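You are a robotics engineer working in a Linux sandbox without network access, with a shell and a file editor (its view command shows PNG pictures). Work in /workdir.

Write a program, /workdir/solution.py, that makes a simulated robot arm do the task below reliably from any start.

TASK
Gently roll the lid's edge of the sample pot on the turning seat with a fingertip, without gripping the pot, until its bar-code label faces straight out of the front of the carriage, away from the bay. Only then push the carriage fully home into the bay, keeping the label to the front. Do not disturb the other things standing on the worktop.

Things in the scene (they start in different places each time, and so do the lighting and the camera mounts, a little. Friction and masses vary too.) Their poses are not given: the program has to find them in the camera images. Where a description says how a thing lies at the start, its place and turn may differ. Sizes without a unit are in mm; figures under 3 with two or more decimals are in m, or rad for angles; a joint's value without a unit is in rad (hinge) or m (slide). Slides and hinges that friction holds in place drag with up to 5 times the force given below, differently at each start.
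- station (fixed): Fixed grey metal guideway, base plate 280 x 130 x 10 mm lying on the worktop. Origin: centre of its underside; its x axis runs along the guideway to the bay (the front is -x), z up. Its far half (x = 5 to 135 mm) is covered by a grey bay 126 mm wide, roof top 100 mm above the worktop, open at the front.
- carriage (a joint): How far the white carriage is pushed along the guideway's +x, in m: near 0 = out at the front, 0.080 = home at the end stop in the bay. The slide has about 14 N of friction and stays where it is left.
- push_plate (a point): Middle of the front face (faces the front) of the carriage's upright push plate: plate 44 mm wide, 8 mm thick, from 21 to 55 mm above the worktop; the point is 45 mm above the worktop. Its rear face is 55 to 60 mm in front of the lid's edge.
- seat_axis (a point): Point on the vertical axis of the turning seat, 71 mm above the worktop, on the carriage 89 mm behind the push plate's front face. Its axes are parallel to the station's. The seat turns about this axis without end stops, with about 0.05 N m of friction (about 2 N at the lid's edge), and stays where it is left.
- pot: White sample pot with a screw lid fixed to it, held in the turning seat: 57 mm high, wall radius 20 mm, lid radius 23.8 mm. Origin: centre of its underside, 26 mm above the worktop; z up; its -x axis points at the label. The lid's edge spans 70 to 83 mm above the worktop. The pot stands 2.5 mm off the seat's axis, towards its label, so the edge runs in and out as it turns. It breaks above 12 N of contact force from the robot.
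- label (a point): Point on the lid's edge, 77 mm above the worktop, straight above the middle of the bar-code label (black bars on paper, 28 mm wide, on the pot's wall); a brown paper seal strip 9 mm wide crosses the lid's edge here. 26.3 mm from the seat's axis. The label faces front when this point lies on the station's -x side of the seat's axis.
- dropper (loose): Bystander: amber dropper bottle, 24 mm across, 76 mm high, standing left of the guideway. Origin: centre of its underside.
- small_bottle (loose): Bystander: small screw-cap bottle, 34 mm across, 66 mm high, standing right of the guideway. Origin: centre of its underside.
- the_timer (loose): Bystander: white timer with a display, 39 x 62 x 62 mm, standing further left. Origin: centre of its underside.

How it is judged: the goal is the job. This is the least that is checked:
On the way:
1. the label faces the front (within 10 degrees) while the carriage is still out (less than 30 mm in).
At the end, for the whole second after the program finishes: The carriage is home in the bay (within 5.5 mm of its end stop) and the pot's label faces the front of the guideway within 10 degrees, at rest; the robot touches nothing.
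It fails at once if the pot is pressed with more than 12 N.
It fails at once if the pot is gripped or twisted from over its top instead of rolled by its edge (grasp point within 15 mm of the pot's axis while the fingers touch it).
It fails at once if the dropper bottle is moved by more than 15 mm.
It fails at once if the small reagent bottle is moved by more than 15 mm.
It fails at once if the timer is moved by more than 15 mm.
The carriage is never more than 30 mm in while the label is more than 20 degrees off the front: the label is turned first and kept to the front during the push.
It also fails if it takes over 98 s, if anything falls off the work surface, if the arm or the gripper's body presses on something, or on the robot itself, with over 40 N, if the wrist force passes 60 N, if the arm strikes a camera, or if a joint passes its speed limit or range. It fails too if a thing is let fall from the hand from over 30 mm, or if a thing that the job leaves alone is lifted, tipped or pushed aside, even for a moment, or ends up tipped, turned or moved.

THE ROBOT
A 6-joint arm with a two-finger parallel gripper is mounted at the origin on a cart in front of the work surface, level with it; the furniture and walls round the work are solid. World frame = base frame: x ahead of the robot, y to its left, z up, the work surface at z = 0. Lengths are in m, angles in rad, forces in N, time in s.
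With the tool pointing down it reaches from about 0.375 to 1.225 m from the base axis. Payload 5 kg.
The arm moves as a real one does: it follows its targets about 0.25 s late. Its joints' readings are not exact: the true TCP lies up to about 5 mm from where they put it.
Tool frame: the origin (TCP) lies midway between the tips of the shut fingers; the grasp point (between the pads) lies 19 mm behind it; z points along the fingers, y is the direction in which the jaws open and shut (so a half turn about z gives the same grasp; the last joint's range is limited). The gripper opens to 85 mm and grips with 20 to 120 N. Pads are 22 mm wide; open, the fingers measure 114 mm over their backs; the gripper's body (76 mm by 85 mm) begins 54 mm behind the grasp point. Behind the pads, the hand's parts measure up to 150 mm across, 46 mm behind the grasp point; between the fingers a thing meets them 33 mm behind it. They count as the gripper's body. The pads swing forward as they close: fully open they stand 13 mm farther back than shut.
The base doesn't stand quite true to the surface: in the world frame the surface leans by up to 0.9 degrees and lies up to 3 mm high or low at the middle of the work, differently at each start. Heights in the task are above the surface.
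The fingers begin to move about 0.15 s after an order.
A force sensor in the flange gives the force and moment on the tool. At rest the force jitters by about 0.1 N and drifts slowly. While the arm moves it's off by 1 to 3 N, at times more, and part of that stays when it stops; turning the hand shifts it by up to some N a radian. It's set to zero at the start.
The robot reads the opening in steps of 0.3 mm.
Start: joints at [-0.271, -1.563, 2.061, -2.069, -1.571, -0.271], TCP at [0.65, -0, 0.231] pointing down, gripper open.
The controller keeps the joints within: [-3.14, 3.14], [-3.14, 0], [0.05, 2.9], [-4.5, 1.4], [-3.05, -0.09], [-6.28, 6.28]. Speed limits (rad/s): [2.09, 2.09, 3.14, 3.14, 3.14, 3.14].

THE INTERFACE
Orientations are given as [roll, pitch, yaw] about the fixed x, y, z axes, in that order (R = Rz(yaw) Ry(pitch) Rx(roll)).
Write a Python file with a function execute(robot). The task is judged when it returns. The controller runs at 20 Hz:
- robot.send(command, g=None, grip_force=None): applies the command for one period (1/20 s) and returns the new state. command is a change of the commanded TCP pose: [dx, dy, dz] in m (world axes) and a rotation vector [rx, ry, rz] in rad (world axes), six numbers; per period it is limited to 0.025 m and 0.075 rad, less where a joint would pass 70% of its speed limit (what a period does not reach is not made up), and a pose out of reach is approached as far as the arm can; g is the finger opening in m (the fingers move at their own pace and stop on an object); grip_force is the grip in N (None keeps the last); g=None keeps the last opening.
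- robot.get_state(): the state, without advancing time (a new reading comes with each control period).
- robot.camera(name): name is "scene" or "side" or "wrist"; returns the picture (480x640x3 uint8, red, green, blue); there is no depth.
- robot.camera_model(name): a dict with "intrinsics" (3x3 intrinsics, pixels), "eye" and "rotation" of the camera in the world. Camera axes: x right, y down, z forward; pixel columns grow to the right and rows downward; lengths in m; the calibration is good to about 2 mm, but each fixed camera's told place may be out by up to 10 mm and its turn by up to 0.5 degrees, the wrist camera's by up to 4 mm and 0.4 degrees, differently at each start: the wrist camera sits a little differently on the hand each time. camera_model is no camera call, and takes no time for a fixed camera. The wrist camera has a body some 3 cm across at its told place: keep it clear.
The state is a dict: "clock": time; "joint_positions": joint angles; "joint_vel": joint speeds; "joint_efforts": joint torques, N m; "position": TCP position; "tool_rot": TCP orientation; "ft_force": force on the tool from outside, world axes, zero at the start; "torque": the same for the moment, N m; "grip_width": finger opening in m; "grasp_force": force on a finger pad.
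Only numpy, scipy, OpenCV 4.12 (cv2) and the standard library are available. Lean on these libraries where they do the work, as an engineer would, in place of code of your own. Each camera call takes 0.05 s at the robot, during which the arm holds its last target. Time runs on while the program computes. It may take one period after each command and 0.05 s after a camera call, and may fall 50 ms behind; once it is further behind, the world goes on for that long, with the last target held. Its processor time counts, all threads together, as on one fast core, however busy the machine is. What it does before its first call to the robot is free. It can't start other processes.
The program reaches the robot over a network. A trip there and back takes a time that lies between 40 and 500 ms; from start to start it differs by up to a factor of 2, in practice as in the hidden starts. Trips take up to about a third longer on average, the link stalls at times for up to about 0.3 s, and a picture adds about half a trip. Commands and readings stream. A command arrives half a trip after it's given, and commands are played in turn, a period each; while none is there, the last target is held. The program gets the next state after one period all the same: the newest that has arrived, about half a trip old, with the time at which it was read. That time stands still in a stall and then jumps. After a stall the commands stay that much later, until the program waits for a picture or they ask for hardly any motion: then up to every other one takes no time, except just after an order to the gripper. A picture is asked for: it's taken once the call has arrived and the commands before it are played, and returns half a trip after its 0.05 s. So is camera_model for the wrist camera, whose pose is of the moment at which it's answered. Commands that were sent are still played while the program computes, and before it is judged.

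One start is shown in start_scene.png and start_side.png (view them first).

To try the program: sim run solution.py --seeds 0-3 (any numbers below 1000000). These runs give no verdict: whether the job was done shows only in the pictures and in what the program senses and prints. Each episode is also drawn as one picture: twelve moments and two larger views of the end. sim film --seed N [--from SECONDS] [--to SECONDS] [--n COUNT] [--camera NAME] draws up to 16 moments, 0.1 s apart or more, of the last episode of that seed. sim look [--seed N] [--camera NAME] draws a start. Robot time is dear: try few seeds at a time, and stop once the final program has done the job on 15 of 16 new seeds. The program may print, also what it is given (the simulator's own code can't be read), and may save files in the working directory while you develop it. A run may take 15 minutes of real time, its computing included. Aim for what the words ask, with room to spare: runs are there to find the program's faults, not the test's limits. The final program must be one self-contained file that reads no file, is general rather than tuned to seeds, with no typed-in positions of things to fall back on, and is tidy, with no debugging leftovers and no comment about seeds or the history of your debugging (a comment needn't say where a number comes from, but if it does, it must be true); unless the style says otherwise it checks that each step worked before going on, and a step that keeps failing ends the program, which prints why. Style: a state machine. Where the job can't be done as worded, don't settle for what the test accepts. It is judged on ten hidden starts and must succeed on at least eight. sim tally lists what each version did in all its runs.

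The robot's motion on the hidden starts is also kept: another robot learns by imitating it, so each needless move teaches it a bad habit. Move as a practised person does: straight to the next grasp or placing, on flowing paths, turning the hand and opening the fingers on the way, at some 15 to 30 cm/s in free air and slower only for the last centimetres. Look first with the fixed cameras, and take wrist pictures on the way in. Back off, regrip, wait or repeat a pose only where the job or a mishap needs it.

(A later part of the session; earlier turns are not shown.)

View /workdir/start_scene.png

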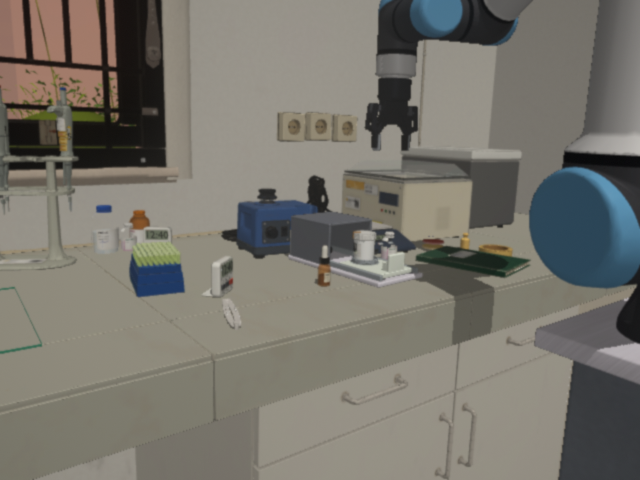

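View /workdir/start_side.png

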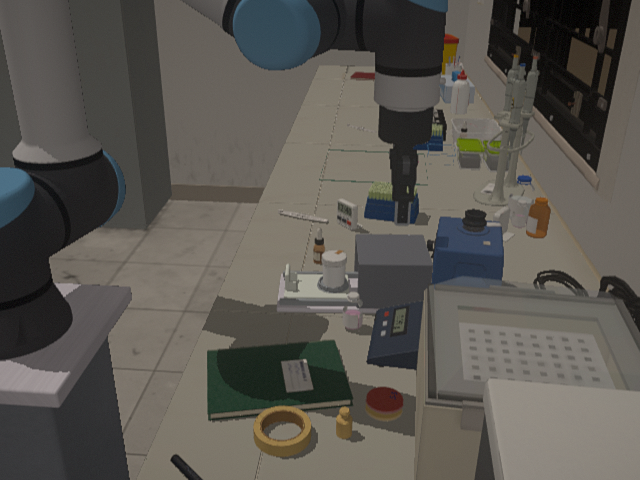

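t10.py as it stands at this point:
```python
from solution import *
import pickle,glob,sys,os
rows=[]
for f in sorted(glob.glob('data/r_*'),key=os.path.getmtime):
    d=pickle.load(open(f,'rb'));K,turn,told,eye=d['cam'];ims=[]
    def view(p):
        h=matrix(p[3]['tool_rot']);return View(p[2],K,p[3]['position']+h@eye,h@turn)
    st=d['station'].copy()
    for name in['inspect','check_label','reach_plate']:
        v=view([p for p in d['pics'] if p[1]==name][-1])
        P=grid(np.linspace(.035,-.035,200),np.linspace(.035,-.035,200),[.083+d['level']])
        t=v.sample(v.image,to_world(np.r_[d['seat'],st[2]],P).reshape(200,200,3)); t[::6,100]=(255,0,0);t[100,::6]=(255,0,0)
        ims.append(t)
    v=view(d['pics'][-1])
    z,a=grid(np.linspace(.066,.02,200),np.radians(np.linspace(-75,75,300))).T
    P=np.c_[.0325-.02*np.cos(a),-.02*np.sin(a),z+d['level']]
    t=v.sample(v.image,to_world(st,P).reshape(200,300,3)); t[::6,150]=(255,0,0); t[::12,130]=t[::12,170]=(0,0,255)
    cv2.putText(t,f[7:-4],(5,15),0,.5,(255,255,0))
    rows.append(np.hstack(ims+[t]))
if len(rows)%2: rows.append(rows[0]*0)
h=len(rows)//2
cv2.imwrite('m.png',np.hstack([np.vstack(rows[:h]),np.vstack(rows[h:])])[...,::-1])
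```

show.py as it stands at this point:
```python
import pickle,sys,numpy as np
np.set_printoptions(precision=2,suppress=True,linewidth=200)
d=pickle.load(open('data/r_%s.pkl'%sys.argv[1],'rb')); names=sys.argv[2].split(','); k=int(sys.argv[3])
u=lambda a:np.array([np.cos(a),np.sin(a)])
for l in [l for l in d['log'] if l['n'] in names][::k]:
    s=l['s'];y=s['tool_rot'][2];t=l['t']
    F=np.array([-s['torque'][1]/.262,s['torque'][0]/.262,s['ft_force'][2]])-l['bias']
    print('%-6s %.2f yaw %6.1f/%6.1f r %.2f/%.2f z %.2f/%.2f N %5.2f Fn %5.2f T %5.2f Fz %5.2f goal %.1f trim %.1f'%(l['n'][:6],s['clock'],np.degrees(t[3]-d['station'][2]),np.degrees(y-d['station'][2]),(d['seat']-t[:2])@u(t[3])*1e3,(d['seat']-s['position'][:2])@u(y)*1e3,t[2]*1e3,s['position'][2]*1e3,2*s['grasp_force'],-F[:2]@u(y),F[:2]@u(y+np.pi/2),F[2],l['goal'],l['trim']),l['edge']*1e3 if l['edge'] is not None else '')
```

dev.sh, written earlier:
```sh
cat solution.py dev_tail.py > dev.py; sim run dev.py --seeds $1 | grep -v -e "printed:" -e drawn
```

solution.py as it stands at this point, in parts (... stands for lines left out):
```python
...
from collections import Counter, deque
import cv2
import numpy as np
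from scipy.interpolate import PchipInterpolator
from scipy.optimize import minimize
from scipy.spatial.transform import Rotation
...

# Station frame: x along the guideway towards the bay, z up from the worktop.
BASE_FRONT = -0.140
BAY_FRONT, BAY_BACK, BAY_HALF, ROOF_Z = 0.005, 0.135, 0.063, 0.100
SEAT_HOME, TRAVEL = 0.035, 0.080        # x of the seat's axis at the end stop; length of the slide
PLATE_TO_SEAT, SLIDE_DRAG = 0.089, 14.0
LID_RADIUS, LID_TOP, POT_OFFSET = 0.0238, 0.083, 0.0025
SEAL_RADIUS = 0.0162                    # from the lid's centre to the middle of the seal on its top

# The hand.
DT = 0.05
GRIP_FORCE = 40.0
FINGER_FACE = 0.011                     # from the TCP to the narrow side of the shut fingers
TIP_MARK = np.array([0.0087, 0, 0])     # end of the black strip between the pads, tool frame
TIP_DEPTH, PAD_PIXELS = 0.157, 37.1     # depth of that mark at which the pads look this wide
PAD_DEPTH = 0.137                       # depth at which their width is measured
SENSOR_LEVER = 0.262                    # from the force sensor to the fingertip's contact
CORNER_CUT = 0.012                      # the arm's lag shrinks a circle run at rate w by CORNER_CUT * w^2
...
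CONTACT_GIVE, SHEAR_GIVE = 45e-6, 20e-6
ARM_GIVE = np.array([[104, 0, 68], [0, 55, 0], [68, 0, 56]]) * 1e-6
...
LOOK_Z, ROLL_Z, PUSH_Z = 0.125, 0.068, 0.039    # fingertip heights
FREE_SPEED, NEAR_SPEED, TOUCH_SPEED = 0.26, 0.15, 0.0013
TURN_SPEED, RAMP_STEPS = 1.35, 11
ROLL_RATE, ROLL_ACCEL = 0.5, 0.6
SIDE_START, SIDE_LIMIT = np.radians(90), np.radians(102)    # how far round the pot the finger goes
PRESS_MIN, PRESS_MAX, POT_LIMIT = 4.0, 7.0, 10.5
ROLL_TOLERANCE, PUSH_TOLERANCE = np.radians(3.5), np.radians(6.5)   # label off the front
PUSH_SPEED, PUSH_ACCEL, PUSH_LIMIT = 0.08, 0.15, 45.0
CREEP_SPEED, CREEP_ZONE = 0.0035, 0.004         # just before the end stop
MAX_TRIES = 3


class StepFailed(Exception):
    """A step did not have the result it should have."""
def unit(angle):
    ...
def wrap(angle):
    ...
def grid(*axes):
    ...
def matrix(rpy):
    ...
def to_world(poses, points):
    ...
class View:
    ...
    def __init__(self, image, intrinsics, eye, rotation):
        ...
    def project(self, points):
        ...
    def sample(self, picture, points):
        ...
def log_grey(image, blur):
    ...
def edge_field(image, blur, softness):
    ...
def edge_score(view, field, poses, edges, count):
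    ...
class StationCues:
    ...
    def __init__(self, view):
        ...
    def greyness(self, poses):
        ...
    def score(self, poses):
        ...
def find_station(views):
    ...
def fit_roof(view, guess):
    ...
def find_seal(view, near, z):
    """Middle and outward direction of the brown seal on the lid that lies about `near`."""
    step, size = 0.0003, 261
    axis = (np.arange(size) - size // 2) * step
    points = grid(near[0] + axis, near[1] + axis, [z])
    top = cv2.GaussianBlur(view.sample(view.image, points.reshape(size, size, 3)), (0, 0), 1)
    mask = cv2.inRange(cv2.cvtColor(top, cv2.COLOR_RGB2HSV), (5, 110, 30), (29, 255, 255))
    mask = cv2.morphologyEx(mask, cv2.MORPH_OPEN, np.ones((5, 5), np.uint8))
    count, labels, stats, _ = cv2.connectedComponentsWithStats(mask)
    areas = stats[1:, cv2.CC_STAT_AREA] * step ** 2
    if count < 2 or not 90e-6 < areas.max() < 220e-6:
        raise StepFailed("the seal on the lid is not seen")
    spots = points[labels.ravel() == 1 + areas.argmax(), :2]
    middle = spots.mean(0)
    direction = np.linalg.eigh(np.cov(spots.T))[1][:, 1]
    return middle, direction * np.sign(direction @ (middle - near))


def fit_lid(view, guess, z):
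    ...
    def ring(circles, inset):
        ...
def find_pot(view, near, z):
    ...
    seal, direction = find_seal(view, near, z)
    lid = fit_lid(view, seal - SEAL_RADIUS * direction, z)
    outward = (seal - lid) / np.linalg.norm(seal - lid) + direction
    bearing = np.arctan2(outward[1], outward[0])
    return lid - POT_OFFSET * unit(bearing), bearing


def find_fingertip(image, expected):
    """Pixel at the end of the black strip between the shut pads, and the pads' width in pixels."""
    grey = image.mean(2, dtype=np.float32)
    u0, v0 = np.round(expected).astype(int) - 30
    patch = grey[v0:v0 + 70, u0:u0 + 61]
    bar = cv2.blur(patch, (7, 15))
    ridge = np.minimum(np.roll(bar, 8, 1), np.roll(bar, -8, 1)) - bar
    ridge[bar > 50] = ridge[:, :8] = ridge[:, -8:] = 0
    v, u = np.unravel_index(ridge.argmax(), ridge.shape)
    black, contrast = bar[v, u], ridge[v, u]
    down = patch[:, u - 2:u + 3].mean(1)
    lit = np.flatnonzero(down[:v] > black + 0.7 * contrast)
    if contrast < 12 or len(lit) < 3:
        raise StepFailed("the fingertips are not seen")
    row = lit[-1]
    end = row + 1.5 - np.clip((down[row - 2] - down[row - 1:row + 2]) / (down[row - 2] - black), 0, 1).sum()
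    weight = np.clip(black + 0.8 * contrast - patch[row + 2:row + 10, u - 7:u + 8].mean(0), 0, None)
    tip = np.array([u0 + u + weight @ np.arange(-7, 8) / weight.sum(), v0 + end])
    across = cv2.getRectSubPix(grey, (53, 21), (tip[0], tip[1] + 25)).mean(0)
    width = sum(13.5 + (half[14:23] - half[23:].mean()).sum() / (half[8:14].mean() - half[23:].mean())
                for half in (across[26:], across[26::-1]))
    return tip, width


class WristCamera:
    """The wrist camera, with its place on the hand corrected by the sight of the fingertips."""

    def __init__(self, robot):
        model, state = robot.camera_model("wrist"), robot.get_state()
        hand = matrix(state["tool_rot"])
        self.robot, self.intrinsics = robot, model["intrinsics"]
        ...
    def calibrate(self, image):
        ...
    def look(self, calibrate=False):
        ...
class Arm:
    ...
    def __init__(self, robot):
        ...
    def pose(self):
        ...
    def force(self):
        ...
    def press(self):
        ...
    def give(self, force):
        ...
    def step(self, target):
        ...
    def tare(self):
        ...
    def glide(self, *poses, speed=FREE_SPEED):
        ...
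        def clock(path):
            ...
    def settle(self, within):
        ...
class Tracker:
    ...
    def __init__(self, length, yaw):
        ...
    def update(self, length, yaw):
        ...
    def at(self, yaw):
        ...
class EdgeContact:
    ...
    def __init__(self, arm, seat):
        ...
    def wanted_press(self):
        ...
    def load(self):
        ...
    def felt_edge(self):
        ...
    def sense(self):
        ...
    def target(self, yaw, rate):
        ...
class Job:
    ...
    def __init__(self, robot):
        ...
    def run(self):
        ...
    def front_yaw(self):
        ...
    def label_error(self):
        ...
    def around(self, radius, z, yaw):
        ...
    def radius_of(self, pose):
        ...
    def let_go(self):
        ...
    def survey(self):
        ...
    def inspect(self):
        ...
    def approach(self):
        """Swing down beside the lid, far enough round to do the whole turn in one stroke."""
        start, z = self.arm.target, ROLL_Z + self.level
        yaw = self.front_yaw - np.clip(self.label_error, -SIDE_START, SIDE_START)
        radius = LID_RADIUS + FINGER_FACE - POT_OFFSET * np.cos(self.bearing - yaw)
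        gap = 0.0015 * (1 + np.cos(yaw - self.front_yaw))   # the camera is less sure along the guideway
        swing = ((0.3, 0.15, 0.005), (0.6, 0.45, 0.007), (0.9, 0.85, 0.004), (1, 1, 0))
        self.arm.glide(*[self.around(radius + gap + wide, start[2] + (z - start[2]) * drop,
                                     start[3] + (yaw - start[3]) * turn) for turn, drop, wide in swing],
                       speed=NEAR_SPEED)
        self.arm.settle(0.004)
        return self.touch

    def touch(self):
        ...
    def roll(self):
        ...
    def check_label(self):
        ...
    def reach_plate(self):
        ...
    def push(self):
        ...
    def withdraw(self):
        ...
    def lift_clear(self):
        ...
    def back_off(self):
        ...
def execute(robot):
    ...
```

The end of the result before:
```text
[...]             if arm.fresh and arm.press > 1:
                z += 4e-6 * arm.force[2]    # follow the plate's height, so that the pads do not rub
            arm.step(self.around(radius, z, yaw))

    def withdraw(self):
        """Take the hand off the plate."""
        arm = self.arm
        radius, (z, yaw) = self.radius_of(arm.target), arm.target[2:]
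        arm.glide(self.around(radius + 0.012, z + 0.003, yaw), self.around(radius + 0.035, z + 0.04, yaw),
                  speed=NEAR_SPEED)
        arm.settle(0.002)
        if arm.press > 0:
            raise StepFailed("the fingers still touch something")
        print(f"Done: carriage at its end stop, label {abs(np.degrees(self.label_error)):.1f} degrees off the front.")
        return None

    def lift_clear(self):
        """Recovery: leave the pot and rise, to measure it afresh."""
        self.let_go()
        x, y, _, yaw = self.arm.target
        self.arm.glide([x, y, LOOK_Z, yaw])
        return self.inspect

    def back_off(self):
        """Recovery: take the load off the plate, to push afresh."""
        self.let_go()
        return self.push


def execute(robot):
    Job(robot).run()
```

```bash
cd /workdir; python3 - <<'E'
s=open('solution.py').read()
a="    mask = cv2.morphologyEx(mask, cv2.MORPH_OPEN"
s=s.replace(a,"    mask[np.hypot(axis[:, None], axis) > 0.036] = 0\n"+a)
s=s.replace("PUSH_SPEED, PUSH_ACCEL, PUSH_LIMIT = 0.08, 0.15, 45.0","PUSH_SPEED, PUSH_ACCEL, PUSH_LIMIT = 0.08, 0.15, 48.0")
s=s.replace("        swing = ((0.3,","        # Waypoints: share of the turn, share of the descent, extra clearance.\n        swing = ((0.3,")
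open('solution.py','w').write(s)
E
mv data/r_* old/; md5sum solution.py; bash dev.sh 100-103; bash dev.sh 104-107; python3 t10.py
```

View /workdir/m.png

```text
6e7753435baa6b97e052ad82b1361977  solution.py
seed 100: ran (21.14 s, 0.12 s of it while the program computed)
  peaks (forces smoothed over 0.04 s; joint_speed as a share of its limit): {'wrist_N': 46.56, 'joint_speed': 0.42}
    Done: carriage at its end stop, label 1.7 degrees off the front.
    key 496_248 yaw -12.4 level 0.0018 eye [ 3.1 -0.6 -0.7] label [153.4, -2.6] seat shift [array([-0.1,  0.7])]
    inspect@0.7 approach@3.3 touch@5.2 roll@6.3 reach_plate@13.3 push@15.3 withdraw@18.3
    roll N med 3.7 max 6.0 p5 3.0  T med 2.5 max 2.8  |F| max 6.7
    push N med 14.2 max 22.8 seat start -0.0344 end 0.0335
seed 101: ran (19.12 s, 0.11 s of it while the program computed)
  peaks (forces smoothed over 0.04 s; joint_speed as a share of its limit): {'wrist_N': 34.97, 'joint_speed': 0.44}
    Done: carriage at its end stop, label 2.1 degrees off the front.
    key 585_191 yaw 2.0 level 0.0033 eye [ 1.9 -1.2 -0.2] label [77.0, 1.8] seat shift [array([ 0.4, -0.5])]
    inspect@0.6 approach@2.8 touch@4.6 roll@6.6 reach_plate@10.7 push@12.2 withdraw@16.4
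    roll N med 4.2 max 4.6 p5 3.1  T med 2.1 max 2.1  |F| max 5.7
    push N med 14.2 max 18.1 seat start -0.0396 end 0.0376
seed 102: ran (17.34 s, 0.11 s of it while the program computed)
  peaks (forces smoothed over 0.04 s; joint_speed as a share of its limit): {'wrist_N': 34.57, 'joint_speed': 0.43}
    Done: carriage at its end stop, label 0.7 degrees off the front.
    key 510_276 yaw 0.7 level -0.0004 eye [-1.8 -0.3 -3.1] label [62.9, 1.6] seat shift [array([0.1, 0.2])]
    inspect@0.5 approach@2.9 touch@4.6 roll@6.2 reach_plate@9.8 push@11.3 withdraw@14.7
    roll N med 3.7 max 4.3 p5 3.2  T med 2.0 max 2.1  |F| max 5.0
    push N med 14.2 max 18.6 seat start -0.0338 end 0.0351
seed 103: ran (20.25 s, 0.11 s of it while the program computed)
  peaks (forces smoothed over 0.04 s; joint_speed as a share of its limit): {'wrist_N': 40.79, 'joint_speed': 0.44}
    Done: carriage at its end stop, label 1.4 degrees off the front.
    key 498_258 yaw 8.1 level -0.0002 eye [ 2.  -2.8 -0.7] label [-87.2, 6.6, 3.1] seat shift [array([1.1, 0.1]), array([1.4, 0.1])]
    inspect@0.5 approach@3.3 touch@5.2 roll@7.0 reach_plate@12.6 push@14.0 withdraw@17.5
    roll N med 3.9 max 5.5 p5 2.9  T med 2.3 max 2.4  |F| max 6.0
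    push N med 14.2 max 20.9 seat start -0.0362 end 0.0350
4 run
seed 104: ran (19.22 s, 0.12 s of it while the program computed)
  peaks (forces smoothed over 0.04 s; joint_speed as a share of its limit): {'wrist_N': 37.49, 'joint_speed': 0.43}
    Done: carriage at its end stop, label 1.0 degrees off the front.
    key 585_229 yaw -10.0 level 0.0011 eye [ 2.5  0.2 -0.2] label [111.6, -2.3] seat shift [array([0. , 0.3])]
    inspect@0.6 approach@3.1 touch@5.0 roll@6.2 reach_plate@11.7 push@13.3 withdraw@16.4
    roll N med 3.7 max 5.5 p5 3.2  T med 2.3 max 2.4  |F| max 6.1
    push N med 14.2 max 19.4 seat start -0.0417 end 0.0333
seed 105: ran (19.79 s, 0.09 s of it while the program computed)
  peaks (forces smoothed over 0.04 s; joint_speed as a share of its limit): {'wrist_N': 41.02, 'joint_speed': 0.45}
    Done: carriage at its end stop, label 1.1 degrees off the front.
    key 542_300 yaw -0.1 level 0.0036 eye [-1.1 -4.5  1. ] label [-114.1, -1.5] seat shift [array([-0.2, -0. ])]
    inspect@0.6 approach@3.2 touch@5.2 roll@6.5 reach_plate@11.7 push@13.6 withdraw@17.0
    roll N med 4.1 max 5.1 p5 3.4  T med 2.3 max 2.5  |F| max 5.6
    push N med 14.2 max 21.0 seat start -0.0416 end 0.0343
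seed 106: ran (22.7 s, 0.12 s of it while the program computed)
  peaks (forces smoothed over 0.04 s; joint_speed as a share of its limit): {'wrist_N': 37.14, 'joint_speed': 0.44}
    Trying again after 'inspect': the pot is not seen on the guideway's centre line
    Trying again after 'check_label': the seal on the lid is not seen
    Done: carriage at its end stop, label 1.0 degrees off the front.
    key 590_151 yaw -2.0 level -0.0031 eye [ 0.4 -1.4  5.5] label [-93.8, -93.0, 0.8] seat shift [array([-0.7,  0.3]), array([-0.9,  0.4])]
    inspect@0.5 approach@4.0 touch@5.9 roll@7.5 lift_clear@12.2 inspect@13.5 reach_plate@14.6 push@16.5 withdraw@20.1
    roll N med 3.8 max 6.0 p5 2.8  T med 2.1 max 2.3  |F| max 6.8
    push N med 14.2 max 18.2 seat start -0.0320 end 0.0353
seed 107: ran (18.57 s, 0.1 s of it while the program computed)
  peaks (forces smoothed over 0.04 s; joint_speed as a share of its limit): {'wrist_N': 38.31, 'joint_speed': 0.44}
    Done: carriage at its end stop, label 0.3 degrees off the front.
    key 535_195 yaw -9.6 level 0.0023 eye [ 0.2 -1.9 -2.1] label [-88.9, -1.0] seat shift [array([-0.3, -0. ])]
    inspect@0.6 approach@3.0 touch@5.0 roll@6.5 reach_plate@11.0 push@12.6 withdraw@15.8
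    roll N med 3.8 max 5.6 p5 3.3  T med 2.1 max 2.3  |F| max 6.2
    push N med 14.2 max 18.6 seat start -0.0404 end 0.0343
4 run
```

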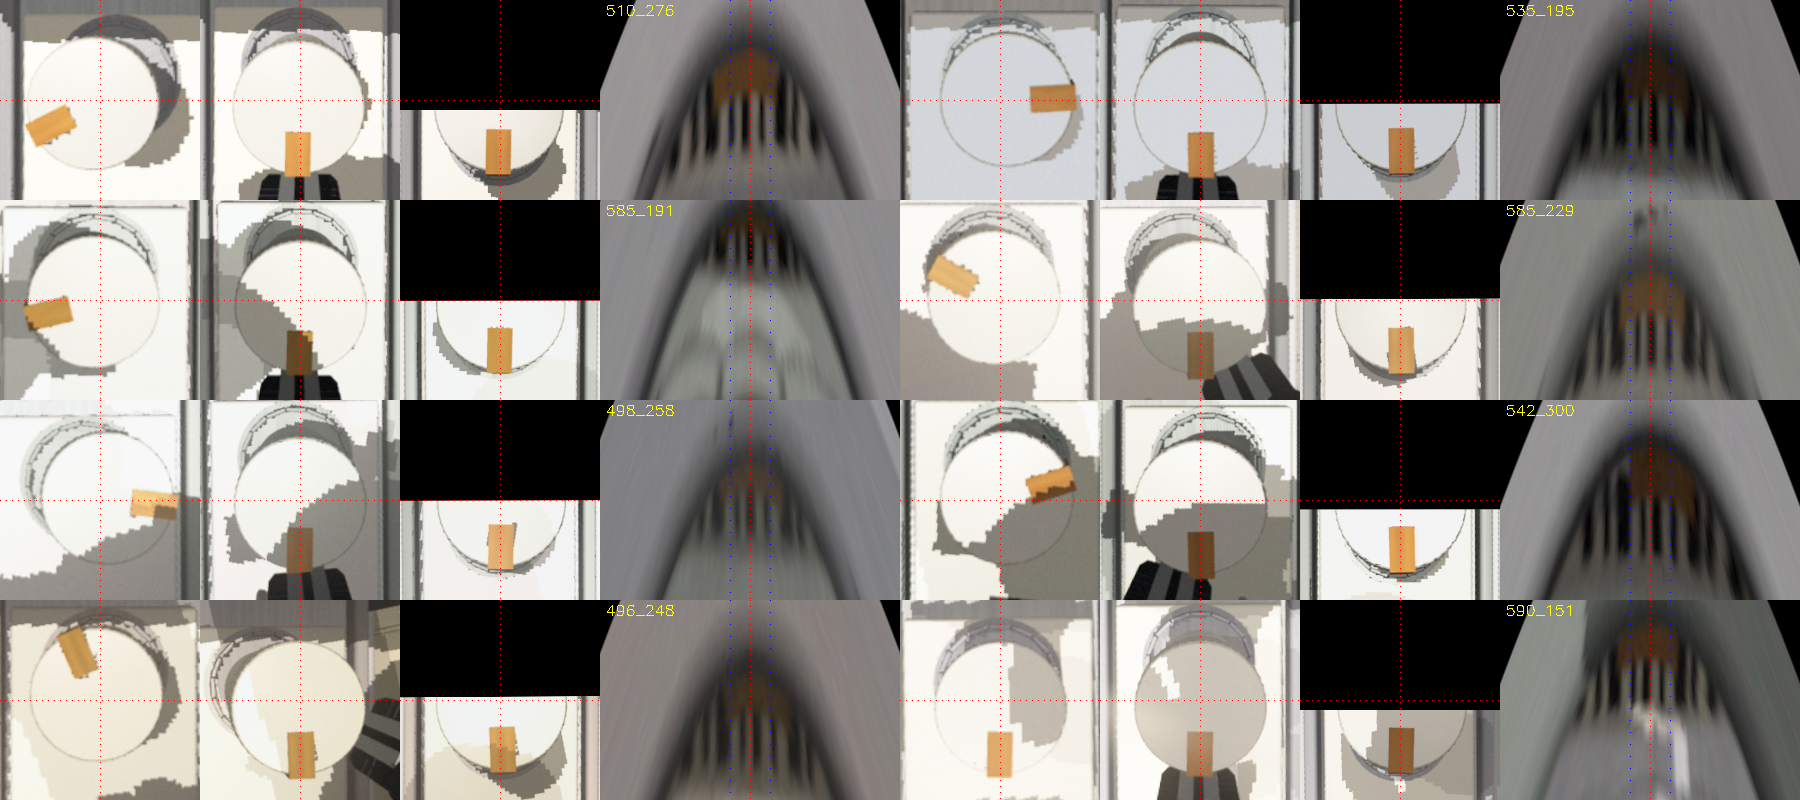

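```bash
cd /workdir; python3 show.py 496_248 push,withdraw 1 | cut -c1-90 | tail -42 | head -26
cat > t12.py <<'E'
from solution import *
import pickle,glob,sys,os
np.set_printoptions(precision=2,suppress=True,linewidth=200)
T=[];ims=[]
for f in sorted(glob.glob('data/r_*')+glob.glob('old/r_*')):
    d=pickle.load(open(f,'rb'));K,turn,told,eye=d['cam'];z=LID_TOP+d['level']
    for p in d['pics']:
        if p[1] not in('inspect','check_label','reach_plate'):continue
        h=matrix(p[3]['tool_rot']);v=View(p[2],K,p[3]['position']+h@eye,h@turn)
        axis=(np.arange(261)-130)*.0003
        top=cv2.GaussianBlur(v.sample(v.image,grid(d['seat'][0]+axis,d['seat'][1]+axis,[z]).reshape(261,261,3)),(0,0),1)
        hsv=cv2.cvtColor(top,cv2.COLOR_RGB2HSV);r=np.hypot(axis[:,None],axis)
        ok=(r<.03)&(hsv[...,2]>30)
        s=np.sort(hsv[...,1][ok&(hsv[...,0]>4)&(hsv[...,0]<30)])[::-1]
        T.append((s[1100],f[-11:-4],p[1],s[[200,700,1100,1400]],s[[2000,3000,6000]] if len(s)>6000 else s[2000:2001],int(np.median(hsv[...,1][ok])),top))
        if '590_151' in f or '498_258' in f:
            if p[1]=='inspect': print(f,find_fingertip(p[2],[321,291]));ims.append(p[2])
T.sort(key=lambda t:t[0])
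for t in T[:10]: print(*t[1:-1])
T2=sorted(T,key=lambda t:-t[4][0] if len(t[4]) else 0)
for t in T2[:8]: print(*t[1:-1])
cv2.imwrite('m.png',np.vstack([np.hstack(ims[:3])[:,:1827],np.hstack([t[-1] for t in T[:7]]),np.hstack([t[-1] for t in T2[:7]])])[...,::-1])
E
python3 t12.py
```

View /workdir/m.png

```text
push   17.48 yaw    0.0/   0.0 r 31.68/37.41 z 41.32/40.61 N 14.25 Fn 15.43 T 14.57 Fz -4.
push   17.54 yaw    0.0/   0.0 r 31.50/36.24 z 41.30/40.61 N 14.18 Fn 15.40 T 14.70 Fz -4.
push   17.57 yaw    0.0/   0.0 r 31.33/35.88 z 41.28/40.59 N 14.15 Fn 15.36 T 14.74 Fz -4.
push   17.64 yaw    0.0/   0.0 r 31.15/34.98 z 41.26/40.59 N 14.11 Fn 15.36 T 14.72 Fz -4.
push   17.69 yaw    0.0/   0.0 r 30.98/34.52 z 41.25/40.60 N 14.10 Fn 15.27 T 14.71 Fz -3.
push   17.74 yaw    0.0/   0.0 r 30.80/34.20 z 41.23/40.60 N 14.08 Fn 15.31 T 14.63 Fz -3.
push   17.79 yaw    0.0/   0.0 r 30.63/33.86 z 41.22/40.57 N 14.07 Fn 15.27 T 14.61 Fz -3.
push   17.84 yaw    0.0/   0.0 r 30.45/33.58 z 41.21/40.56 N 14.06 Fn 15.22 T 14.55 Fz -3.
push   17.89 yaw    0.0/   0.0 r 30.28/33.35 z 41.19/40.56 N 14.06 Fn 15.24 T 14.47 Fz -3.
push   17.94 yaw    0.0/   0.0 r 30.10/33.11 z 41.18/40.54 N 14.06 Fn 15.23 T 14.43 Fz -2.
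push   17.98 yaw    0.0/   0.0 r 29.93/32.92 z 41.17/40.55 N 14.06 Fn 15.25 T 14.32 Fz -2.
push   18.03 yaw    0.0/   0.0 r 29.75/32.72 z 41.16/40.54 N 14.06 Fn 15.19 T 14.24 Fz -2.
push   18.09 yaw    0.0/   0.0 r 29.58/32.49 z 41.15/40.52 N 14.05 Fn 15.18 T 14.14 Fz -2.
push   18.12 yaw    0.0/   0.0 r 29.40/32.36 z 41.14/40.56 N 14.05 Fn 15.17 T 14.10 Fz -1.
push   18.17 yaw    0.0/   0.0 r 29.23/32.16 z 41.14/40.53 N 16.99 Fn 18.22 T 13.82 Fz  0.
push   18.24 yaw    0.0/   0.0 r 29.05/32.14 z 41.14/40.45 N 22.84 Fn 24.11 T 12.63 Fz  8.
withdr 18.28 yaw    0.0/   0.1 r 29.13/32.14 z 41.15/40.41 N 25.70 Fn 27.01 T 12.09 Fz 11.
withdr 18.34 yaw    0.0/   0.1 r 29.51/32.06 z 41.19/40.38 N 29.63 Fn 31.02 T 11.30 Fz 16.
withdr 18.40 yaw    0.0/   0.1 r 30.49/32.00 z 41.31/40.37 N 33.52 Fn 34.95 T 10.58 Fz 21.
withdr 18.43 yaw    0.0/   0.1 r 32.35/31.97 z 41.60/40.36 N 35.62 Fn 37.07 T 10.14 Fz 23.
withdr 18.49 yaw    0.0/   0.1 r 35.30/31.97 z 42.21/40.32 N 38.08 Fn 39.53 T  9.67 Fz 26.
withdr 18.54 yaw    0.0/   0.1 r 39.33/31.94 z 43.42/40.36 N 37.51 Fn 38.99 T  9.73 Fz 26.
withdr 18.59 yaw    0.0/   0.1 r 44.08/32.07 z 45.80/40.39 N 32.17 Fn 33.58 T 10.80 Fz 19.
withdr 18.64 yaw    0.0/   0.1 r 49.02/32.23 z 49.60/40.52 N 18.41 Fn 19.58 T 13.66 Fz  2.
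withdr 18.68 yaw    0.0/   0.1 r 53.56/32.47 z 54.59/40.72 N  5.25 Fn  5.71 T  4.02 Fz -4.
withdr 18.75 yaw    0.0/   0.0 r 57.27/33.22 z 60.23/41.68 N  0.00 Fn -0.56 T -0.08 Fz  0.
data/r_498_258.pkl (array([326.72, 292.27]), np.float32(36.715317))
data/r_590_151.pkl (array([323.57, 299.05]), np.float32(39.249947))
data/r_590_151.pkl (array([323.54, 297.2 ]), np.float32(38.85846))
data/r_590_151.pkl (array([323.58, 295.25]), np.float32(38.497917))
590_151 check_label [124 109  97  87] [43 30 28] 24
498_258 inspect [121 115 107  96] [21 19 17] 6
498_258 check_label [125 118 112  97] [22 19 17] 10
498_258 check_label [126 120 114  98] [23 19 17] 12
585_229 check_label [124 119 114 108] [34 27 26] 11
526_311 check_label [129 122 117 111] [39 29 26] 11
590_151 inspect [124 121 119  97] [31 28 27] 9
526_311 check_label [128 124 119 111] [40 29 26] 10
590_151 inspect [126 123 121  98] [31 29 26] 10
585_229 inspect [124 123 122 112] [31 28 24] 9
554_265 inspect [180 172 169 161] [71 68 63] 56
554_265 check_label [181 180 179 169] [70 62 59] 54
562_357 check_label [149 148 147 140] [69 53 38] 23
562_357 inspect [146 144 143 135] [57 55 53] 22
496_248 check_label [147 144 143 134] [56 42 37] 28
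562_357 reach_plate [150 148 146 138] [54 50 33] 29
586_251 check_label [173 171 170 156] [51 45 43] 40
586_251 inspect [154 149 146 138] [47 46 43] 5
/workdir/t12.py:20: RuntimeWarning: overflow encountered in scalar negative
  T2=sorted(T,key=lambda t:-t[4][0] if len(t[4]) else 0)
```

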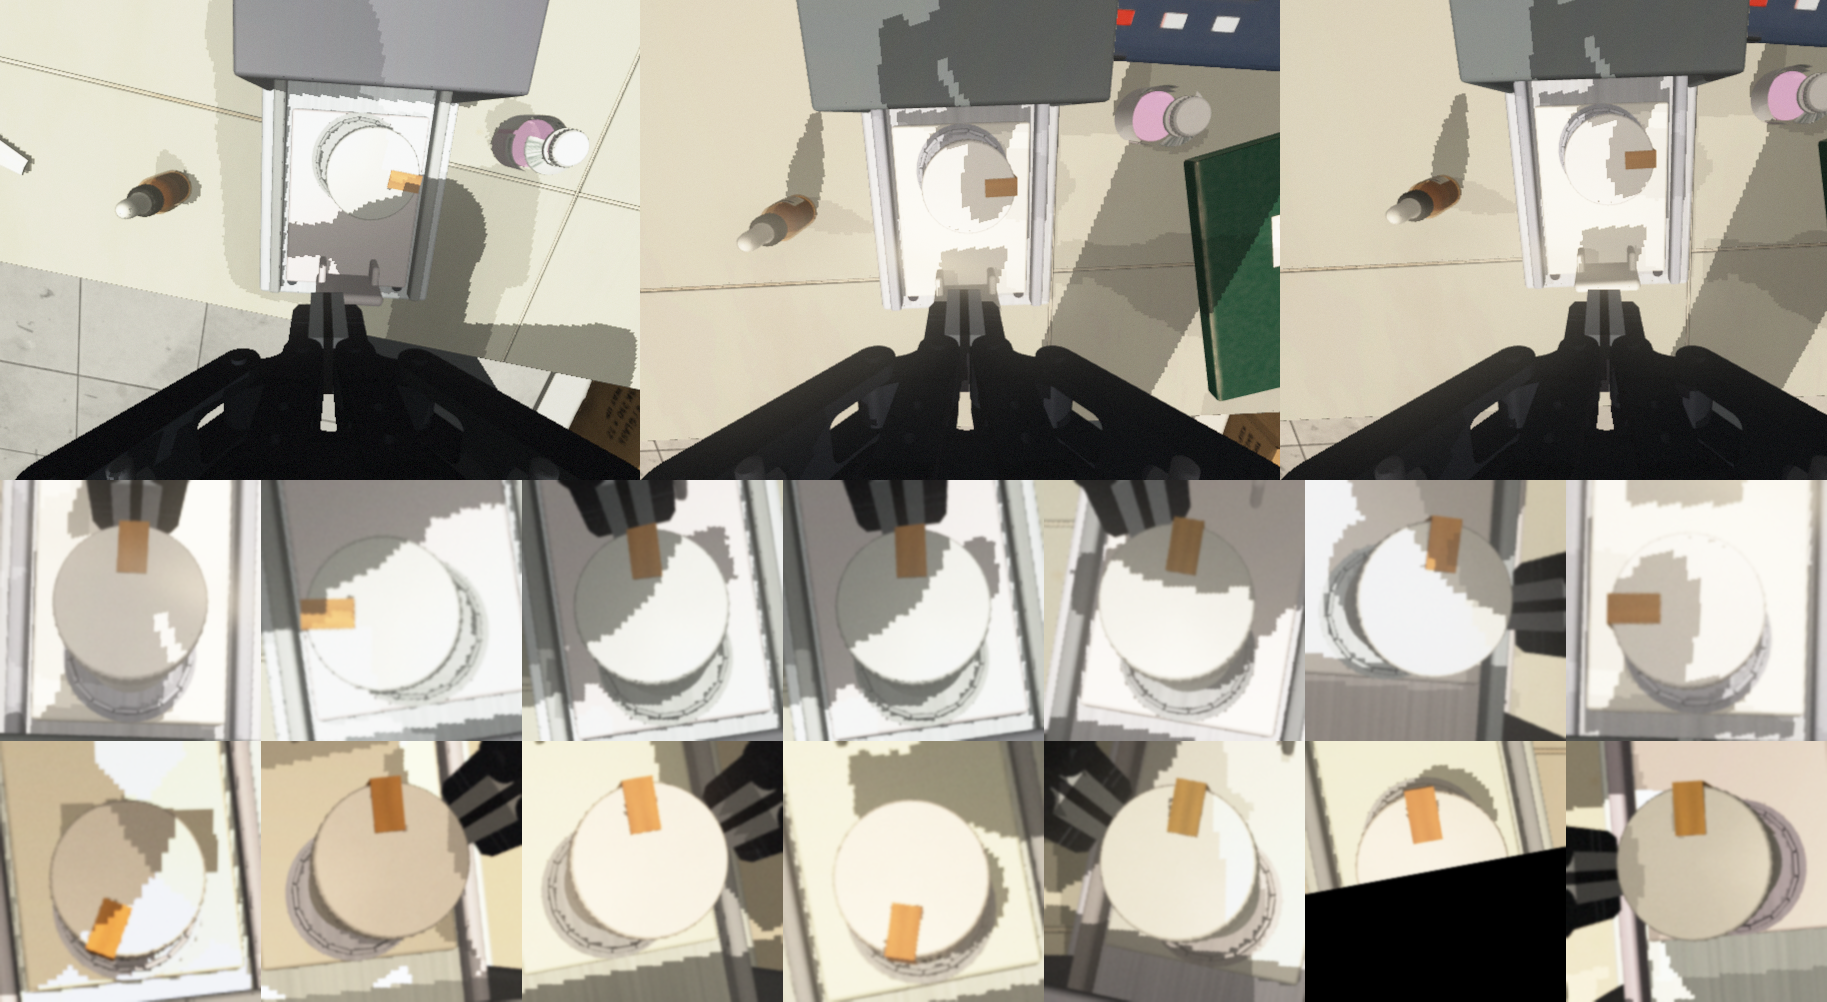

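```bash
cd /workdir; python3 - <<'E'
s=open('solution.py').read()
def rep(a,b):
    global s
    assert s.count(a)==1,a
    s=s.replace(a,b)
def between(a,b,new):
    global s
    i=s.index(a);j=s.index(b,i);s=s[:i]+new+s[j:]
between("    mask = cv2.inRange(","    count, labels",'''    hue, saturation, value = cv2.split(cv2.cvtColor(top, cv2.COLOR_RGB2HSV))
    brown = saturation * ((hue > 4) & (hue < 32) & (value > 30) & (np.hypot(axis[:, None], axis) < 0.036))
    # Glare and tinted light shift the colours, so cut midway between the seal and what is next brownest.
    ranked = np.sort(brown, axis=None)[::-1]
    cut = np.mean([ranked[int(share * SEAL_AREA / step ** 2)] for share in (0.65, 1.6)])
    mask = cv2.morphologyEx((brown > max(cut, 45)).astype(np.uint8), cv2.MORPH_OPEN, np.ones((5, 5), np.uint8))
''')
rep("not 90e-6 < areas.max() < 220e-6","not 0.65 < areas.max() / SEAL_AREA < 1.5")
rep("SEAL_RADIUS = 0.0162                    # from the lid's centre to the middle of the seal on its top\n",
    "SEAL_RADIUS = 0.0162                    # from the lid's centre to the middle of the seal on its top\nSEAL_AREA = 0.016 * 0.009\n")
between("def find_fingertip(","class WristCamera",'''def steepest_fall(profile):
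    """Where a brightness profile falls most steeply, to a fraction of a pixel."""
    fall = np.pad(np.maximum(-np.diff(profile), 0), 2)
    peak = fall.argmax()
    return peak - 1.5 + fall[peak - 2:peak + 3] @ np.arange(-2, 3) / (fall[peak - 2:peak + 3].sum() + 1e-6)


def find_fingertip(image, expected):
    """Pixel at the end of the black strip between the shut pads, and the pads' width in pixels."""
    grey = image.mean(2, dtype=np.float32)
    u0, v0 = np.round(expected).astype(int) - 30
    bar = cv2.blur(grey[v0:v0 + 70, u0:u0 + 61], (7, 15))
    ridge = np.minimum(np.roll(bar, 8, 1), np.roll(bar, -8, 1)) - bar
    ridge[:, :8] = ridge[:, -8:] = 0
    v, u = np.unravel_index((ridge / (bar + 20)).argmax(), ridge.shape)
    if ridge[v, u] < 10:
        raise StepFailed("the fingertips are not seen")
    u, v = u0 + u, v0 + v
    row = v0 + steepest_fall(np.log(grey[v0:v + 1, u - 2:u + 3].mean(1) + 20))
    across = cv2.getRectSubPix(grey, (53, 21), (float(u), float(row + 25))).mean(0)
    right, left = (12 + steepest_fall(half[12:]) for half in (across[26:], across[26::-1]))
    return np.array([u + (right - left) / 2, row]), left + right


''')
open('solution.py','w').write(s)
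E
cat > t13.py <<'E'
from solution import *
import pickle,glob,sys,os
import importlib.util
sp=importlib.util.spec_from_file_location('dev','dev.py');old=importlib.util.module_from_spec(sp);sp.loader.exec_module(old)
np.set_printoptions(precision=2,suppress=True,linewidth=200)
ims=[]
for f in sorted(glob.glob('data/r_*')+glob.glob('old/r_*')):
    d=pickle.load(open(f,'rb'));K,turn,told,eye=d['cam'];z=LID_TOP+d['level']
    P=[p for p in d['pics'] if p[0]=='wrist']
    a=np.array([np.r_[find_fingertip(p[2],[321,291])] for p in P]);o=np.r_[old.find_fingertip(P[0][2],[321,291])]
    Ts=[(np.array([-l['s']['torque'][1],l['s']['torque'][0]])/.262)@unit(d['station'][2]+np.pi/2) for l in d['log'] if l['n']=='push']
    print(f[-11:-4],a[0],'new-old',a[0]-o,'spread',np.ptp(a,axis=0),'T end %.1f'%Ts[-12])
    p=P[0];h=matrix(p[3]['tool_rot']);v=View(p[2],K,p[3]['position']+h@eye,h@turn)
    if f[-11:-4] in('496_248','590_151','585_191','498_258'):
        st,lv=fit_roof(v,d['station']) if '590' in f else (d['station'],d['level'])
        print(st*1e3,d['station']*1e3,lv,d['level'])
        G=grid(np.linspace(.05,-.02,350),np.linspace(.08,-.08,800),[.1+lv])
        t=v.sample(p[2],to_world(st,G).reshape(350,800,3))
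        for c in range(0,800,20): t[225,c:c+4]=(255,0,0)
        for r in range(0,225,20): t[r:r+4,85]=t[r:r+4,714]=(255,0,0)
        ims.append(t)
cv2.imwrite('m.png',np.vstack([np.hstack(ims[:2]),np.hstack(ims[2:4])])[...,::-1])
E
python3 t13.py
```

View /workdir/m.png

```text
496_248 [321.35 294.46  36.66] new-old [-0.07  0.13  0.04] spread [ 0.04 11.3   2.12] T end 14.8
[ 495.98  248.35 -216.44] [ 495.98  248.35 -216.44] 0.0017989957976255557 0.0017989957976255557
498_258 [326.97 273.14  37.93] new-old [  0.26 -19.13   1.21] spread [ 0.73 31.9   1.96] T end 12.3
[498.23 257.54 140.7 ] [498.23 257.54 140.7 ] -0.0001515549731679435 -0.0001515549731679435
510_276 [320.62 281.94  36.62] new-old [-0.17  0.35  0.2 ] spread [ 0.09 13.61  1.73] T end 1.5
535_195 [325.19 287.27  36.91] new-old [0.56 0.25 0.4 ] spread [ 0.28 13.58  1.49] T end 2.5
542_300 [332.04 287.59  37.43] new-old [1.23 0.32 0.03] spread [ 0.71 12.48  2.12] T end 2.8
585_191 [323.05 292.87  37.01] new-old [0.11 0.54 0.15] spread [ 5.33 26.38  2.5 ] T end -0.5
[585.48 190.73  35.45] [585.48 190.73  35.45] 0.0033048794403223317 0.0033048794403223317
585_229 [319.26 293.75  36.92] new-old [-0.24 -0.01  0.11] spread [ 0.18 11.37  2.14] T end 8.7
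590_151 [323.97 288.85  37.25] new-old [  0.4 -10.2  -2. ] spread [ 0.29 19.77  2.84] T end 12.4
[590.08 151.19 -34.94] [590.1  150.98 -35.19] -0.00321977849525499 -0.0031050156442706655
496_223 [319.23 290.39  37.37] new-old [-0.16  0.41 -0.06] spread [ 0.12 15.81  2.31] T end -0.4
526_311 [326.97 278.83  36.36] new-old [  0.56 -10.76  -0.7 ] spread [ 0.31 21.    2.67] T end 7.9
528_202 [326.22 294.62  37.06] new-old [0.76 0.24 0.16] spread [ 0.42 14.19  2.28] T end -3.3
540_259 [323.98 295.17  36.7 ] new-old [0.08 0.34 0.06] spread [ 0.05 12.74  2.04] T end 9.0
554_265 [318.62 292.15  37.17] new-old [-0.4   0.29  0.03] spread [ 0.25 11.49  2.06] T end 8.2
562_357 [314.95 293.06  37.08] new-old [-0.5   0.18  0.17] spread [ 0.31 12.03  2.13] T end 4.9
577_150 [322.98 289.91  37.48] new-old [0.27 0.24 0.07] spread [ 0.22 12.69  2.16] T end 2.5
586_251 [325.29 281.1   37.18] new-old [0.03 0.45 0.1 ] spread [ 0.25 12.37  1.8 ] T end 12.0
590_209 [322.54 284.2   36.44] new-old [ 0.16  0.13 -0.05] spread [ 0.09 12.28  1.62] T end 8.2
591_209 [322.6  284.24  36.55] new-old [0.12 0.22 0.22] spread [ 0.1  11.55  1.59] T end 10.3
```

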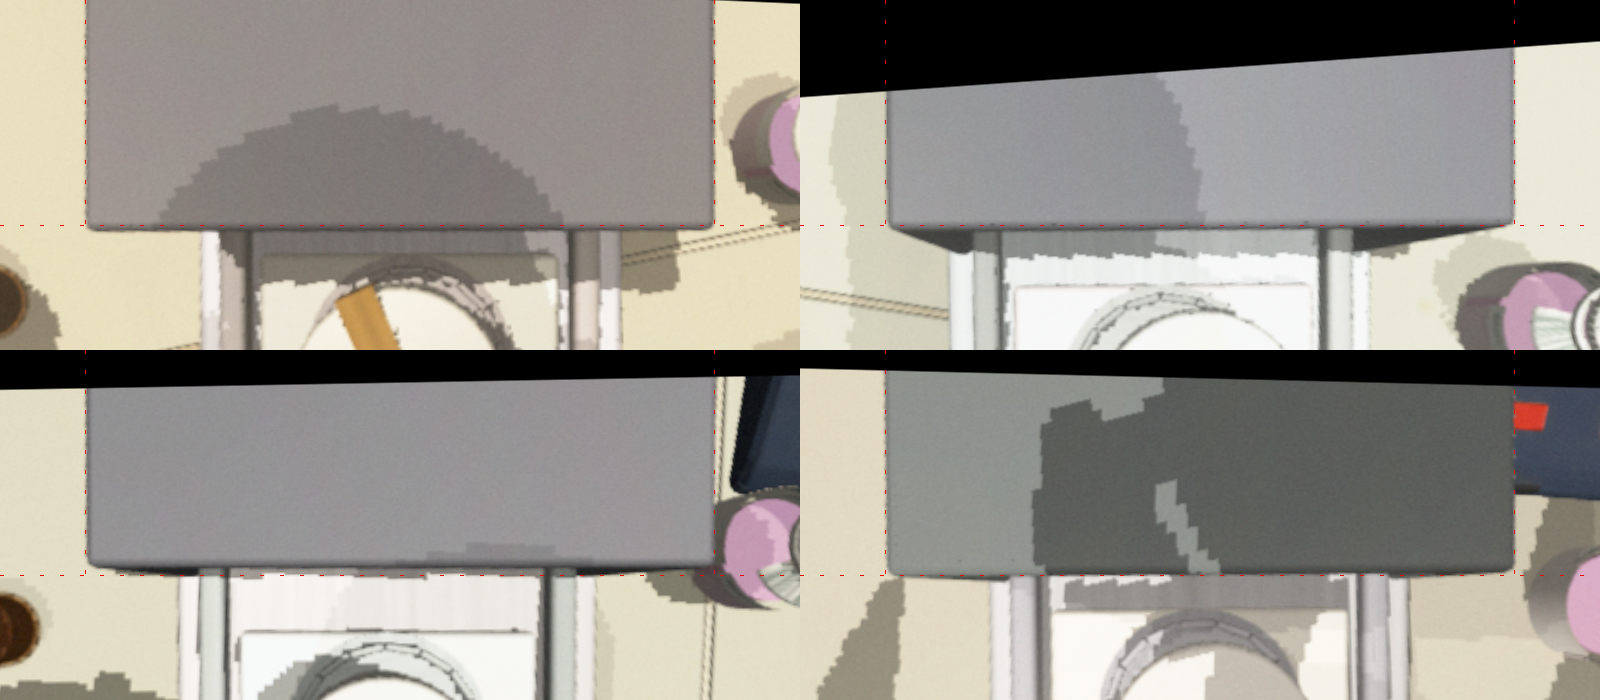

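```bash
cd /workdir; python3 - <<'E'
s=open('solution.py').read()
def between(a,b,new):
    global s
    i=s.index(a);j=s.index(b,i);s=s[:i]+new+s[j:]
between("    u, v = u0 + u, v0 + v\n","class WristCamera",'''    u, v = u0 + u, v0 + v
    strip = grey[:, u - 2:u + 3].mean(1)
    darker = np.minimum(grey[:, u - 11:u - 6].mean(1), grey[:, u + 7:u + 12].mean(1)) - strip
    pad_level = strip[v] + darker[v - 3:v + 4].mean()
    while v > v0 and darker[v] > 0.3 * ridge.max() and strip[v] < 2 * pad_level:
        v -= 1
    row = v - 2 + steepest_fall(strip[v - 2:v + 4])
    across = cv2.getRectSubPix(grey, (17, 7), (float(u), float(row + 6))).mean(0)
    column = u + (steepest_fall(across[:9]) - steepest_fall(across[:7:-1])) / 2
    across = cv2.getRectSubPix(grey, (53, 21), (float(column), float(row + 25))).mean(0)
    width = sum(12 + steepest_fall(half[12:]) for half in (across[26:], across[26::-1]))
    return np.array([column, row]), width


''')
open('solution.py','w').write(s)
E
python3 t13.py | grep spread; python3 t11.py
```

```text
496_248 [321.43 294.3   36.69] new-old [ 0.   -0.03  0.07] spread [ 0.07 11.2   2.1 ] T end 14.8
498_258 [326.66 291.96  36.61] new-old [-0.05 -0.31 -0.1 ] spread [ 0.53 13.03  2.1 ] T end 12.3
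510_276 [320.77 281.64  36.55] new-old [-0.02  0.05  0.13] spread [ 0.15 13.57  1.86] T end 1.5
535_195 [324.62 287.04  36.74] new-old [-0.01  0.02  0.23] spread [ 0.34 13.46  1.59] T end 2.5
542_300 [330.81 287.28  37.29] new-old [-0.01  0.01 -0.11] spread [ 0.83 12.41  2.07] T end 2.8
585_191 [322.9  292.16  36.85] new-old [-0.04 -0.17 -0.01] spread [ 0.13 13.17  2.27] T end -0.5
585_229 [319.62 293.57  36.91] new-old [ 0.12 -0.18  0.09] spread [ 0.16 11.32  2.13] T end 8.7
590_151 [323.48 288.89  37.25] new-old [ -0.09 -10.16  -2.  ] spread [ 0.49 19.62  2.76] T end 12.4
496_223 [319.37 289.73  37.21] new-old [-0.01 -0.25 -0.23] spread [ 0.2  15.97  2.46] T end -0.4
526_311 [326.44 289.24  37.07] new-old [ 0.02 -0.35  0.01] spread [ 0.28 10.46  2.04] T end 7.9
528_202 [325.5  294.37  37.06] new-old [ 0.04 -0.01  0.15] spread [ 0.48 14.27  2.27] T end -3.3
540_259 [323.87 294.83  36.64] new-old [-0.03 -0.    0.01] spread [ 0.06 12.66  2.05] T end 9.0
554_265 [318.98 291.86  37.13] new-old [-0.03 -0.   -0.01] spread [ 0.23 11.51  2.12] T end 8.2
562_357 [315.61 292.8   37.08] new-old [ 0.15 -0.07  0.17] spread [ 0.48 11.91  2.18] T end 4.9
577_150 [322.72 289.67  37.54] new-old [ 0.01 -0.    0.12] spread [ 0.21 12.71  2.19] T end 2.5
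586_251 [324.94 280.73  37.1 ] new-old [-0.32  0.08  0.01] spread [ 0.32 12.38  1.67] T end 12.0
590_209 [322.29 284.    36.4 ] new-old [-0.09 -0.07 -0.09] spread [ 0.21 12.26  1.71] T end 8.2
591_209 [322.33 283.96  36.42] new-old [-0.15 -0.06  0.08] spread [ 0.15 11.59  1.67] T end 10.3
496_248 arc  155 [ 0.63 -0.41] [0.02 0.55] [0.1  0.58] r0 34.86 area 141 slip pca 4.4 mix 3.6
498_258 arc  -85 [ 0.35 -0.02] [-0.82 -0.57] [-0.83 -0.67] r0 34.66 area 93 slip pca 0.4 mix 2.3
510_276 arc   61 [-0.39 -0.64] [-1.16  0.06] [-1.05 -0.15] r0 34.82 area 133 slip pca 0.6 mix -0.5
535_195 arc  -91 [0.3  0.15] [-0.04 -0.2 ] [-0.04 -0.05] r0 34.69 area 133 slip pca 0.5 mix 0.9
542_300 arc -107 [-0.3   0.33] [-1.19 -0.11] [-1.21 -0.05] r0 34.68 area 139 slip pca 0.1 mix 1.7
585_191 arc   75 [0.09 0.22] [-0.82  0.49] [-0.76  0.24] r0 34.77 area 131 slip pca 0.2 mix -1.5
585_229 arc  116 [ 0.55 -0.28] [0.08 0.15] [-0.03 -0.06] r0 34.77 area 127 slip pca 3.6 mix 2.6
590_151 arc  -91 [ 0.94 -0.09] [ 0.05 -0.67] [ 0.03 -0.17] r0 34.62 area 119 slip pca -4.3 mix -1.8
496_223 arc   87 [-0.12 -0.14] [-1.05 -0.01] [-1.05 -0.1 ] r0 34.81 area 137 slip pca 0.3 mix -1.3
526_311 arc -170 [ 0.96 -0.05] [ 1.12 -0.23] [ 0.96 -0.21] r0 34.77 area 129 slip pca -3.9 mix -5.1
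528_202 arc   78 [0.64 0.21] [-0.28  0.4 ] [-0.28  0.37] r0 34.84 area 139 slip pca 2.3 mix 1.2
540_259 arc  123 [ 0.22 -0.31] [-0.26  0.14] [-0.26  0.14] r0 34.79 area 138 slip pca 2.1 mix 1.1
554_265 arc -153 [ 0.51 -0.69] [ 0.  -0.9] [ 0.31 -1.05] r0 34.71 area 150 slip pca -1.6 mix -1.9
562_357 arc -160 [ 0.54 -0.09] [ 0.4  -0.17] [ 0.7  -0.28] r0 34.71 area 144 slip pca -1.4 mix -2.2
577_150 arc   89 [ 0.79 -0.04] [0.44 0.48] [0.24 0.31] r0 34.76 area 131 slip pca 50.4 mix 49.4
586_251 arc  179 [0.04 0.12] [-0.36 -0.02] [-0.27 -0.02] r0 34.70 area 141 slip pca -1.1 mix 0.7
590_209 arc -149 [-0.14  0.07] [-0.19 -0.65] [-0.4  -0.53] r0 34.67 area 128 slip pca 1.2 mix 1.3
591_209 arc -149 [-0.01  0.08] [-0.06 -0.5 ] [-0.3  -0.36] r0 34.71 area 128 slip pca 1.0 mix 0.6
[ 0.31 -0.09 -0.23 -0.1  -0.23 -0.11] [0.4  0.28 0.59 0.42 0.58 0.38]
```

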